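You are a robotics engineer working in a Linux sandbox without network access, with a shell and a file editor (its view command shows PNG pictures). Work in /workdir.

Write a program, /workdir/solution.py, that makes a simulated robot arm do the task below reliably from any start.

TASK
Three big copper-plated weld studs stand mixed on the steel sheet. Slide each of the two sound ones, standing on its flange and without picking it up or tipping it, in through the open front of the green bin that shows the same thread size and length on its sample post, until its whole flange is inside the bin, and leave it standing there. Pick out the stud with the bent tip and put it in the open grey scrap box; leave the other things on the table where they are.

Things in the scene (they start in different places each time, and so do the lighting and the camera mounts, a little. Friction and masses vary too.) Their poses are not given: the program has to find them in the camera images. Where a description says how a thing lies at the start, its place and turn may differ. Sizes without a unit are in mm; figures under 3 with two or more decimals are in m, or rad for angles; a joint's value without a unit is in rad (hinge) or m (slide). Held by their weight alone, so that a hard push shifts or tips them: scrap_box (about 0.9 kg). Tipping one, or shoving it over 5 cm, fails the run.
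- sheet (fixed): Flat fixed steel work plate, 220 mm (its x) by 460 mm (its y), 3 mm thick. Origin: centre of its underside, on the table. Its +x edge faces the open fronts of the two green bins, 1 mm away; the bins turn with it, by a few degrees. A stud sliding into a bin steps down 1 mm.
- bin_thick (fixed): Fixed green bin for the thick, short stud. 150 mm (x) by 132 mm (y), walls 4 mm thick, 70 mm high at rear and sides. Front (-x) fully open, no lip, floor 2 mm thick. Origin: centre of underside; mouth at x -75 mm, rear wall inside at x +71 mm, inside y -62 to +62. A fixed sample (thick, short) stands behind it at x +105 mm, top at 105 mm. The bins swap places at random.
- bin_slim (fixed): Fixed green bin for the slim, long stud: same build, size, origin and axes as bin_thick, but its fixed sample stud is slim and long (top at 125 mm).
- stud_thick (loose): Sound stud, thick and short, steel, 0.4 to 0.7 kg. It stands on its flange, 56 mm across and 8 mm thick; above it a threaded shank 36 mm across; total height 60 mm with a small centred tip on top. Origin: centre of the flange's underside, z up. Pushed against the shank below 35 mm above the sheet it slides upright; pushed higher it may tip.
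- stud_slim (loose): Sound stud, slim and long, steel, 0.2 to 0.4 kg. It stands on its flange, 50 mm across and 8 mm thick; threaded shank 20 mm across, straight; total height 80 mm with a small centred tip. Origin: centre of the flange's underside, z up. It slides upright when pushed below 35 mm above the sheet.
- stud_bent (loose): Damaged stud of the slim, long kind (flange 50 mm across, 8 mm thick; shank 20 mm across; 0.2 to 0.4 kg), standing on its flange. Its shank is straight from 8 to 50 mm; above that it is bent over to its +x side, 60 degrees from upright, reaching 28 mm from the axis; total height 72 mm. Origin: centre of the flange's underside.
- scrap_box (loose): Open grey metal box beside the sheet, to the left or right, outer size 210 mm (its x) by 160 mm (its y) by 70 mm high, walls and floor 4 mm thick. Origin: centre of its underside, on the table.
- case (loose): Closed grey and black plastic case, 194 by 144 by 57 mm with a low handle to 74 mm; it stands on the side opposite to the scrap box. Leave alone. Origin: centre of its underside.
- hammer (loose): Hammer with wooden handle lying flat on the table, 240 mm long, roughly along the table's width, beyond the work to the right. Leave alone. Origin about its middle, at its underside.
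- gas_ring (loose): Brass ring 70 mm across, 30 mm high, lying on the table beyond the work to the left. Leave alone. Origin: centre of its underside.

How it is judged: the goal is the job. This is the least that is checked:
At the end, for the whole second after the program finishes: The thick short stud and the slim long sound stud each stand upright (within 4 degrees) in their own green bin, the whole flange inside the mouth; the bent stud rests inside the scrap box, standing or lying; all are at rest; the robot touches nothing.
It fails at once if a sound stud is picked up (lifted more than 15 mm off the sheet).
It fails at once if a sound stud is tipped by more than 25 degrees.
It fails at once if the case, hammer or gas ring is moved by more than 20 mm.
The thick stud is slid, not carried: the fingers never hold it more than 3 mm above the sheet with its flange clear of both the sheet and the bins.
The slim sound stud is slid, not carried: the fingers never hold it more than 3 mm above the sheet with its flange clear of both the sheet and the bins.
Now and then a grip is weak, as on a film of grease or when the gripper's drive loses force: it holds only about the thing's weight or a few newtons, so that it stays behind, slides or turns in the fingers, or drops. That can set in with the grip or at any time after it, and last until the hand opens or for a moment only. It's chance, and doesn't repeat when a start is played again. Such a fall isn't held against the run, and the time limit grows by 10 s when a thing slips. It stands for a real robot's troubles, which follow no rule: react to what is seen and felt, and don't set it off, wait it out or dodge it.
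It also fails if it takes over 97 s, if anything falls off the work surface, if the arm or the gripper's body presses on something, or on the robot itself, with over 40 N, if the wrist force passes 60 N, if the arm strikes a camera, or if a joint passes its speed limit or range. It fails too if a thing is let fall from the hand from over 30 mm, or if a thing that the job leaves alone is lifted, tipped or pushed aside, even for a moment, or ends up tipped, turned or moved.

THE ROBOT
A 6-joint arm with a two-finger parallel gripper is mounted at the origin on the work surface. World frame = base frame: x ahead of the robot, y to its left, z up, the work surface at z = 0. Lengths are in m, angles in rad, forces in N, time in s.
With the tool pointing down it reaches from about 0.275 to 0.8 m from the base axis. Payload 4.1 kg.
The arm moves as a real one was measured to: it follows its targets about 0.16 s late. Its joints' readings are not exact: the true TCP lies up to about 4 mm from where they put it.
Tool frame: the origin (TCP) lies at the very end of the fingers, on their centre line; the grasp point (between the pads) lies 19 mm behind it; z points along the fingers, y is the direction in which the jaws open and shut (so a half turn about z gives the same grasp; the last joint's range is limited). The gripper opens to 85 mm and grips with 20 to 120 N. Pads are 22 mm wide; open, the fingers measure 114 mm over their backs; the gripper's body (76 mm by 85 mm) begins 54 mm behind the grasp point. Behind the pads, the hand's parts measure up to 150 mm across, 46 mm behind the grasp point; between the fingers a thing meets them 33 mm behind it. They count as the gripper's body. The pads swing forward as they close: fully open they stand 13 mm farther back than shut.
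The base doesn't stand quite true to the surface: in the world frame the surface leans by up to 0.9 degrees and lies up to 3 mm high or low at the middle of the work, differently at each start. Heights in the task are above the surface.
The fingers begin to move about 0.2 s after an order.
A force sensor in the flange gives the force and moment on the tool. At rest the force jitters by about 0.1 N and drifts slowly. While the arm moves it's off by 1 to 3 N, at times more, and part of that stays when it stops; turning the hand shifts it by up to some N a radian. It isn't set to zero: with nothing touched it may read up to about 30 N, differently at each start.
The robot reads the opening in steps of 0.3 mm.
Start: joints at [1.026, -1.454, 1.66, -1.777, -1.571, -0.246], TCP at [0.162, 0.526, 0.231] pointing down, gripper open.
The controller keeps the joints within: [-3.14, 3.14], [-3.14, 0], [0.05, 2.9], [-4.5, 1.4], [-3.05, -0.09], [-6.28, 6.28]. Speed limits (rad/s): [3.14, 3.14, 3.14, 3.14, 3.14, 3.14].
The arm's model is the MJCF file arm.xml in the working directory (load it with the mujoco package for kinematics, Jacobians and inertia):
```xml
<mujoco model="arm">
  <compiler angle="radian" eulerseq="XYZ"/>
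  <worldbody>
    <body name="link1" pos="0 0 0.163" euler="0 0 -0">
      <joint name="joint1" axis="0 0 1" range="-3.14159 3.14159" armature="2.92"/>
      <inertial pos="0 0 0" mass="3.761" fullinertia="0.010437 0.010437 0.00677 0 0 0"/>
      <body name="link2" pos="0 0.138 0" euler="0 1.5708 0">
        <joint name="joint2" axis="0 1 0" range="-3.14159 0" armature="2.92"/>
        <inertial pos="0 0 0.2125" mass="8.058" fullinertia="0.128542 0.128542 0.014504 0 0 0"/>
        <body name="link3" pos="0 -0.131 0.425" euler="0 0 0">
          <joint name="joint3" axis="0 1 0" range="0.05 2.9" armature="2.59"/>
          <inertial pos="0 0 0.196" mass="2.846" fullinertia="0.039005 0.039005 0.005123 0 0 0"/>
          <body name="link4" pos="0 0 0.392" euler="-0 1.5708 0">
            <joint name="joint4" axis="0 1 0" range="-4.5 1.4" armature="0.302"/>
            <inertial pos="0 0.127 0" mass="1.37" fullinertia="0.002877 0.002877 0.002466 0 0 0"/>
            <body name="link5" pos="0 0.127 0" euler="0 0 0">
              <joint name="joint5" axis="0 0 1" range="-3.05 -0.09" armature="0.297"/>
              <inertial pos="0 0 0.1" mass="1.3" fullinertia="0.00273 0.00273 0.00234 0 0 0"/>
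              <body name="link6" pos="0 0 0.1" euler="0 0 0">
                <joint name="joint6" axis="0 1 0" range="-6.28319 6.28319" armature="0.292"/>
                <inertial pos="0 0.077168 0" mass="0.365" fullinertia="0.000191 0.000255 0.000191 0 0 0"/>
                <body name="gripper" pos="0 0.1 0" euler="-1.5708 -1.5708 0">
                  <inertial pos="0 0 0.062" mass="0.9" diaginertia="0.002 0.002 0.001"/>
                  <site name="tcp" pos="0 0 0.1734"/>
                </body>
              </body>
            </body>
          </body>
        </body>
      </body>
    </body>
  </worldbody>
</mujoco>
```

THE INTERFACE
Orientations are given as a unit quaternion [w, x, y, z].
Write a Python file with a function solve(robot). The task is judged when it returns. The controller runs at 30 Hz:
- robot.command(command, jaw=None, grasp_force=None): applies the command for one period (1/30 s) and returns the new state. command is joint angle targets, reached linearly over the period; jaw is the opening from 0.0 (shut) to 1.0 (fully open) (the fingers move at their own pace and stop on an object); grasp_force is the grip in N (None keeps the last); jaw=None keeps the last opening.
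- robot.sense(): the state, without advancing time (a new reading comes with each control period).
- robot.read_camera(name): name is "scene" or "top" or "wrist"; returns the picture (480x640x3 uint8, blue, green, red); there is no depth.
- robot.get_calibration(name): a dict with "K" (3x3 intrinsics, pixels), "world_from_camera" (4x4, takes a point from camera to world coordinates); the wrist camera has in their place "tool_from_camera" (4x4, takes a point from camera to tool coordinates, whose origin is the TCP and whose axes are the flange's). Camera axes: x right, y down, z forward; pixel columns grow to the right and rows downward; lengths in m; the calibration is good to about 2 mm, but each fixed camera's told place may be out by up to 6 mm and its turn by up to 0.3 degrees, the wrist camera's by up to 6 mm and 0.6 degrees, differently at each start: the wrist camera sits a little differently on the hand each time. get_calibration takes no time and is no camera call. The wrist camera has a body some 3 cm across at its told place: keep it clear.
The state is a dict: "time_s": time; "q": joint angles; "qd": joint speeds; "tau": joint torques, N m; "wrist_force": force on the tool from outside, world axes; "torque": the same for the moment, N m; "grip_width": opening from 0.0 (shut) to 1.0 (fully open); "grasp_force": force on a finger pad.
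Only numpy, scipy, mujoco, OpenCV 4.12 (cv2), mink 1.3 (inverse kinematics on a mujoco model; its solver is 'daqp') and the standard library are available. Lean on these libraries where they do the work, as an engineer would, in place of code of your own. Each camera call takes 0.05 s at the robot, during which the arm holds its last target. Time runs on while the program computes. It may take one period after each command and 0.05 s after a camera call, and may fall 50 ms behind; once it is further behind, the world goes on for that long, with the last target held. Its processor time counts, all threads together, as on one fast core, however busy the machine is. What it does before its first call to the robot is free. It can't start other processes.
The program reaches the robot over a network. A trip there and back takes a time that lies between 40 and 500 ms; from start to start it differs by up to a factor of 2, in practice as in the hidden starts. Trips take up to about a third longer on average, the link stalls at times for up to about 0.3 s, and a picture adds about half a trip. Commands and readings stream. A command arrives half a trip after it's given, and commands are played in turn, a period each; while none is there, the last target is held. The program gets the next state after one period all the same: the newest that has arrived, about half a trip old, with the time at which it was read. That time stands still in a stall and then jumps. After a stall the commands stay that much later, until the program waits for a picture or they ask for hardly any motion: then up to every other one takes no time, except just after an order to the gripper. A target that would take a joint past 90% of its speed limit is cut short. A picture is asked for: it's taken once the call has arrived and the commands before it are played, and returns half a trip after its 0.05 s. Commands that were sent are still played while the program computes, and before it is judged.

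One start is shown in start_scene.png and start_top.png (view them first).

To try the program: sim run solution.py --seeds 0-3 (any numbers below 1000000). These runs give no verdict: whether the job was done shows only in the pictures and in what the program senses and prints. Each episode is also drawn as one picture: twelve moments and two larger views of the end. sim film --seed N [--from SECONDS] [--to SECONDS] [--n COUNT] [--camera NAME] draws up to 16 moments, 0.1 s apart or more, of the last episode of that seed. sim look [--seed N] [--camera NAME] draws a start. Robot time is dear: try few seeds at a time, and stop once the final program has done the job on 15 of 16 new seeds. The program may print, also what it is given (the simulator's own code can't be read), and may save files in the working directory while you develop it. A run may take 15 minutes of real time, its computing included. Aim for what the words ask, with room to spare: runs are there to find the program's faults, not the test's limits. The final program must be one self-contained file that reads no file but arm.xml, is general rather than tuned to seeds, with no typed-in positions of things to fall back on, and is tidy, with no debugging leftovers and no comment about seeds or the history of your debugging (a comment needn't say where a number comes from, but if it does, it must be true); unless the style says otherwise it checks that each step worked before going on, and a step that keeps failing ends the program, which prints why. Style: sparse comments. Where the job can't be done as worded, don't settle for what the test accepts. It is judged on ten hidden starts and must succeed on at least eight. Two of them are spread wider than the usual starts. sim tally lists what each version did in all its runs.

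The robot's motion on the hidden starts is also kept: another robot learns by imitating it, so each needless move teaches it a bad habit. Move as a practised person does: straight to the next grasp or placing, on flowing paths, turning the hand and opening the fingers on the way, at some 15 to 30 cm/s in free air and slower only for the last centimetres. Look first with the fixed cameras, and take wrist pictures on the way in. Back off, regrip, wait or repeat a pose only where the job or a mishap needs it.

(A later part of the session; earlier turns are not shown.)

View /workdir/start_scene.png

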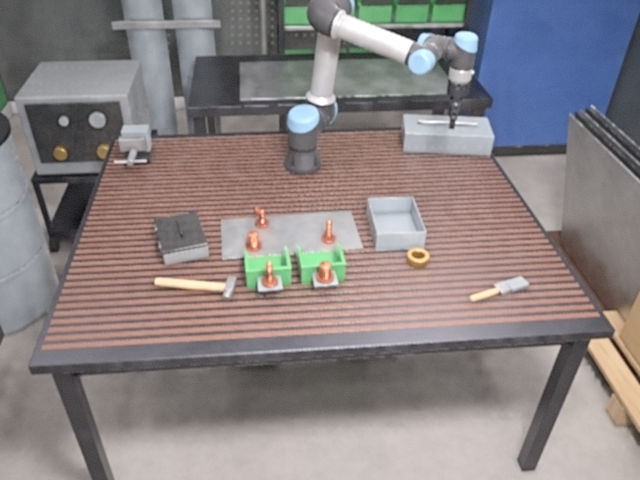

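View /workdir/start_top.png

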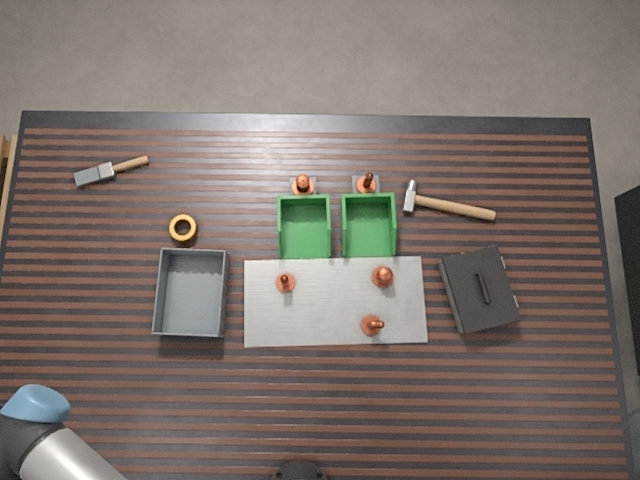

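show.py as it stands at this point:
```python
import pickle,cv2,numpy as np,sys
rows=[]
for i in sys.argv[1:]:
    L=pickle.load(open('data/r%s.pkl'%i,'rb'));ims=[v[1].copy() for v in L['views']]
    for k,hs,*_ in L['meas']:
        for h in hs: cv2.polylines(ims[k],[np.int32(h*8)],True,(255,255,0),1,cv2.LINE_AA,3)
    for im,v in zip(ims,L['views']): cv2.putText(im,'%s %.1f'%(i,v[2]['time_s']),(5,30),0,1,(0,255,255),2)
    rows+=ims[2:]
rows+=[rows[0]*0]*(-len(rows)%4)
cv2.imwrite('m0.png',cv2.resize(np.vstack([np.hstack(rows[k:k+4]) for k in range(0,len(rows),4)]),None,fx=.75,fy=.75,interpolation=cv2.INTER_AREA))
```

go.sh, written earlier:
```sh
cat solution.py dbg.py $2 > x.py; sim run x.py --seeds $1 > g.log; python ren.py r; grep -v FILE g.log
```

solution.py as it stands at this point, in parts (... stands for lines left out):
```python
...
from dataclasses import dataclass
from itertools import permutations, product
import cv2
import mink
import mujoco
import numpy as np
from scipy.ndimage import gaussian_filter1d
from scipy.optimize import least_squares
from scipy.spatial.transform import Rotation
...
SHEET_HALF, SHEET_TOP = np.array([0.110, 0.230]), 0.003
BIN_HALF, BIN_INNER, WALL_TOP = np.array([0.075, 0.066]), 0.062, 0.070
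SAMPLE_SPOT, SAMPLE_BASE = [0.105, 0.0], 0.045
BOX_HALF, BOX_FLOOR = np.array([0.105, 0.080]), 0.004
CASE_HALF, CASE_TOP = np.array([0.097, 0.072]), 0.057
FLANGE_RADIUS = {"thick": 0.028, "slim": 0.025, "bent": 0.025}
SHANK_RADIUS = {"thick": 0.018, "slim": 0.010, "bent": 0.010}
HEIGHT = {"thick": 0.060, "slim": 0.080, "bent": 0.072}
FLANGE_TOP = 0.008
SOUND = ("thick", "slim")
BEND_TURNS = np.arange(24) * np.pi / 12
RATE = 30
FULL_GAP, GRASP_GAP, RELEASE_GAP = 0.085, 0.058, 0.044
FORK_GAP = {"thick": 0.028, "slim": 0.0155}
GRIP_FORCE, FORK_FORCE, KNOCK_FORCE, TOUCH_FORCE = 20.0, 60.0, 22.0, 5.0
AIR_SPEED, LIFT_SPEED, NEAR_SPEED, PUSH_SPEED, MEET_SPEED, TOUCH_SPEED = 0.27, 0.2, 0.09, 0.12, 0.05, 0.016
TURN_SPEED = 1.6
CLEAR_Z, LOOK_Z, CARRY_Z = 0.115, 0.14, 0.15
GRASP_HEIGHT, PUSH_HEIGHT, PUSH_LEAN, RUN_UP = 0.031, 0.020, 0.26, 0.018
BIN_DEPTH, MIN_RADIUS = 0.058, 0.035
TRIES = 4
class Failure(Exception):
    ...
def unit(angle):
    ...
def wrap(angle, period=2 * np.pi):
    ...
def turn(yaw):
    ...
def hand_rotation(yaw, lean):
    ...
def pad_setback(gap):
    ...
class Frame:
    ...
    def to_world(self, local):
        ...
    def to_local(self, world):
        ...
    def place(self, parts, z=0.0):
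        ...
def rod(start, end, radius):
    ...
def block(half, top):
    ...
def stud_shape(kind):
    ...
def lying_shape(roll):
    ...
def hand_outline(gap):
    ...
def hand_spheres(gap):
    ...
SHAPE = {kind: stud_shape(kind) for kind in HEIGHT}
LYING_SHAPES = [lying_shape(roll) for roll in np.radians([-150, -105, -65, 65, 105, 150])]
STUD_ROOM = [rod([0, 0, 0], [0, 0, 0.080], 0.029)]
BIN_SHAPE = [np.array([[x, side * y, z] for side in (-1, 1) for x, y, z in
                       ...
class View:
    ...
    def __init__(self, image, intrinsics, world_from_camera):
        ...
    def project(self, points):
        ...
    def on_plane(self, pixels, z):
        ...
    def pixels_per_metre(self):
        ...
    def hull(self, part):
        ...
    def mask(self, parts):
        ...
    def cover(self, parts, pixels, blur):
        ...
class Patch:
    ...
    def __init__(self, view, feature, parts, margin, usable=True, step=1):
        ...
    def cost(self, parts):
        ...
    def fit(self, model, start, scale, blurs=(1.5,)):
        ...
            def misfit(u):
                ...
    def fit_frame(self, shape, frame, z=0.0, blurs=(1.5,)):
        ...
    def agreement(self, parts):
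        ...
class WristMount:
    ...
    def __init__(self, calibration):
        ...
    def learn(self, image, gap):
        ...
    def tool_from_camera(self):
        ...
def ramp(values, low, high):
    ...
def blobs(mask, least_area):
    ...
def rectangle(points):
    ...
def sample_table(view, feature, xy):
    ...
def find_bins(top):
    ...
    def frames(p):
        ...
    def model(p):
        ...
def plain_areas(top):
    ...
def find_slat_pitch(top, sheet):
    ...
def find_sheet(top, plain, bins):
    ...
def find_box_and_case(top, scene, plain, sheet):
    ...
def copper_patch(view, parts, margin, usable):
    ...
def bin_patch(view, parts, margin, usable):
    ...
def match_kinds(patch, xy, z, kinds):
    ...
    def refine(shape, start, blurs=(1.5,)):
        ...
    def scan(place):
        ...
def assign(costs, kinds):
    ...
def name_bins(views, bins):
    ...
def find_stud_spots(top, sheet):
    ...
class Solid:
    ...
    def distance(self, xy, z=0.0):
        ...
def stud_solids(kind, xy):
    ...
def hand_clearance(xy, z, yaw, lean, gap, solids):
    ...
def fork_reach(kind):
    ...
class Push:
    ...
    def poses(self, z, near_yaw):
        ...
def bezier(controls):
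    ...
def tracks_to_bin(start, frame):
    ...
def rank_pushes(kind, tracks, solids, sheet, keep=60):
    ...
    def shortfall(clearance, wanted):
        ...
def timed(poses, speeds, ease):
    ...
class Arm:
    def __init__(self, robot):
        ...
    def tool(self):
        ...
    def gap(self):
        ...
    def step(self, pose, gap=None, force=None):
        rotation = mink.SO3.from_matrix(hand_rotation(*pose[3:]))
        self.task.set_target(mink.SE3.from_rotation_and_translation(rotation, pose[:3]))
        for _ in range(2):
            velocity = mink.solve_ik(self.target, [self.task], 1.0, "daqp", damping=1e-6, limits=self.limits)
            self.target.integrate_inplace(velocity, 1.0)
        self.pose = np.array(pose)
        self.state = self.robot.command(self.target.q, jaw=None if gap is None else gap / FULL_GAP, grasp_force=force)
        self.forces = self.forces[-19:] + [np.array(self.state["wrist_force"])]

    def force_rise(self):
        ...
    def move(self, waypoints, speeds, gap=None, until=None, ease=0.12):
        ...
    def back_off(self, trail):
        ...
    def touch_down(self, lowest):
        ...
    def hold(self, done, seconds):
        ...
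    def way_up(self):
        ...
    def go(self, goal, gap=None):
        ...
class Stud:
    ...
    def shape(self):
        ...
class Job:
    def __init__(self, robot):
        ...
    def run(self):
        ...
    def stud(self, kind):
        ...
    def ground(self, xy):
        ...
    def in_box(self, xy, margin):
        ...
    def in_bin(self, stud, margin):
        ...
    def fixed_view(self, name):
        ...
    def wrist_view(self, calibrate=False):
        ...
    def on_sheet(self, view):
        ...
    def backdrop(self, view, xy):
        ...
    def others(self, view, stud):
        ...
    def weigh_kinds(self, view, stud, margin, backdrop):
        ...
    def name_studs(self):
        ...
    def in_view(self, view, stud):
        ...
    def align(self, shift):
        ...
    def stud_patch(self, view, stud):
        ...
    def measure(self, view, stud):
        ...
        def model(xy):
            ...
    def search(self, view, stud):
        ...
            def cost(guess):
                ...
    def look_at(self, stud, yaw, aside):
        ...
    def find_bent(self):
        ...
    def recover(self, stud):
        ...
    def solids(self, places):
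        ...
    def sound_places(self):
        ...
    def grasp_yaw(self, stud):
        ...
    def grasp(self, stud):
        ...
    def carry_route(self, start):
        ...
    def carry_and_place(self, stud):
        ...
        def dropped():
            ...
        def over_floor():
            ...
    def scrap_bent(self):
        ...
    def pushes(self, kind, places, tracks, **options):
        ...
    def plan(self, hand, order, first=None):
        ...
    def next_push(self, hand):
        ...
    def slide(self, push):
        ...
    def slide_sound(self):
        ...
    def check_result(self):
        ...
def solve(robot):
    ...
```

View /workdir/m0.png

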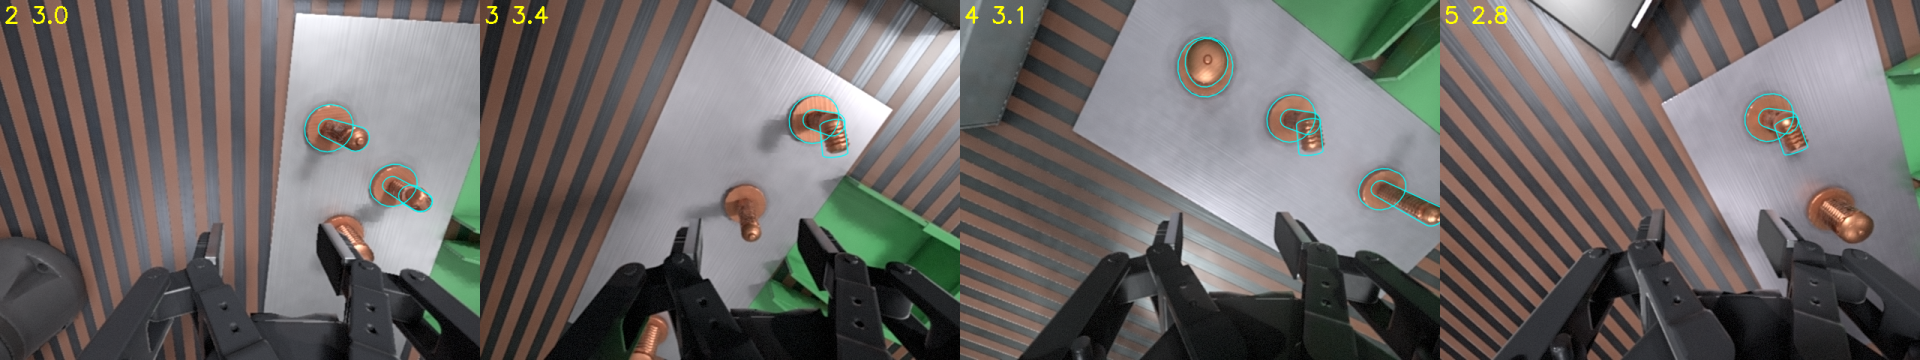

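```bash
cd /workdir; python - <<'E'
s=open('solution.py').read()
s=s.replace('''        rotation = mink.SO3.from_matrix(hand_rotation(*pose[3:]))
        self.task.set_target(mink.SE3.from_rotation_and_translation(rotation, pose[:3]))''','''        self.pose = np.array(pose, float)
        rotation = mink.SO3.from_matrix(hand_rotation(*pose[3:]))
        self.task.set_target(mink.SE3.from_rotation_and_translation(rotation, self.pose[:3]))''').replace("        self.pose = np.array(pose)\n","")
open('solution.py','w').write(s)
E
wc -l solution.py; bash go.sh 2-3; python show.py 2 3; python - <<'E'
import pickle
from solution import *
L=pickle.load(open('data/r3.pkl','rb'));o=[]
for n,im,s,c in L['views'][2:5]:
    v=View(im,c['K'],c['tool_from_camera']);im=im.copy();im[v.mask(hand_outline(s['grip_width']*.085)),2]=160;o.append(im)
cv2.imwrite('m1.png',np.hstack(o))
E
```

View /workdir/m0.png

View /workdir/m1.png

```text
1030 solution.py
seed 2: ran (26.07 s, 0.66 s of it while the program computed)
  peaks (forces smoothed over 0.04 s; joint_speed as a share of its limit): {'wrist_N': 20.91, 'joint_speed': 0.49}
  printed:
    0.00 named [('thick', [420.0, 78.0]), ('bent', [392.0, 211.0]), ('slim', [474.0, 144.0])] lead 2.0 bend 270
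    2.83 named [('thick', [420.0, 77.0]), ('slim', [392.0, 211.0]), ('bent', [474.0, 144.0])] lead 231.3 bend 150
    2.83 measure slim True shift [-0.4 -0.6] agree 0.93 bin [-248.   32.]
    2.83 measure bent True shift [0.4 0.6] agree 0.93 bin 
    5.83 grasp True 19.7 top_err [-3.   2.7]
    10.43 touch True 31.7
    10.43 placed True
    13.26 measure thick True shift [ 2.6 -1.9] agree 0.98 bin [-207.   67.]
    16.98 measure thick True shift [0.  1.5] agree 0.97 bin [-17.   1.]
    19.36 measure slim True shift [ 2.  -1.8] agree 0.96 bin [-246.   31.]
    23.12 measure slim True shift [-0.1  1. ] agree 0.95 bin [-17.   1.]
    24.41 measure slim True shift [0.2 0. ] agree 0.87 bin [-17.   1.]
    24.41 search bent True [ 0.424 -0.271] 1.12 standing
    done: both sound studs stand in their bins and the bent one is in the scrap box
seed 3: ran (25.9 s, 0.78 s of it while the program computed)
  peaks (forces smoothed over 0.04 s; joint_speed as a share of its limit): {'wrist_N': 25.44, 'joint_speed': 0.69}
  printed:
    0.00 named [('thick', [427.0, -173.0]), ('slim', [446.0, 66.0]), ('bent', [459.0, 188.0])] lead 11.9 bend 300
    3.37 named [('thick', [427.0, -174.0]), ('slim', [446.0, 66.0]), ('bent', [459.0, 188.0])] lead 63.9 bend 300
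    3.37 measure bent True shift [-0.1  0.1] agree 0.85 bin 
    5.46 grasp True 19.4 top_err [-2.9  6.1]
    9.06 touch True 36.3
    9.06 placed True
    12.22 measure slim True shift [ 5.5 -2.3] agree 0.95 bin [-156.  146.]
    16.11 measure slim True shift [-0.2  1.5] agree 0.97 bin [-17.   1.]
    18.03 measure thick True shift [ 3.  -0.6] agree 0.93 bin [-181. -263.]
    22.90 measure thick True shift [-1.2  2.1] agree 0.98 bin [-18.   2.]
    24.17 measure thick True shift [0.2 0.5] agree 0.82 bin [-18.   3.]
    24.17 search bent True [0.42  0.406] 5.4 standing
    done: both sound studs stand in their bins and the bent one is in the scrap box
seed 2 drawn, picture: /workdir/pics/film_38_2.png
seed 3 drawn, picture: /workdir/pics/film_38_3.png
2 run
```

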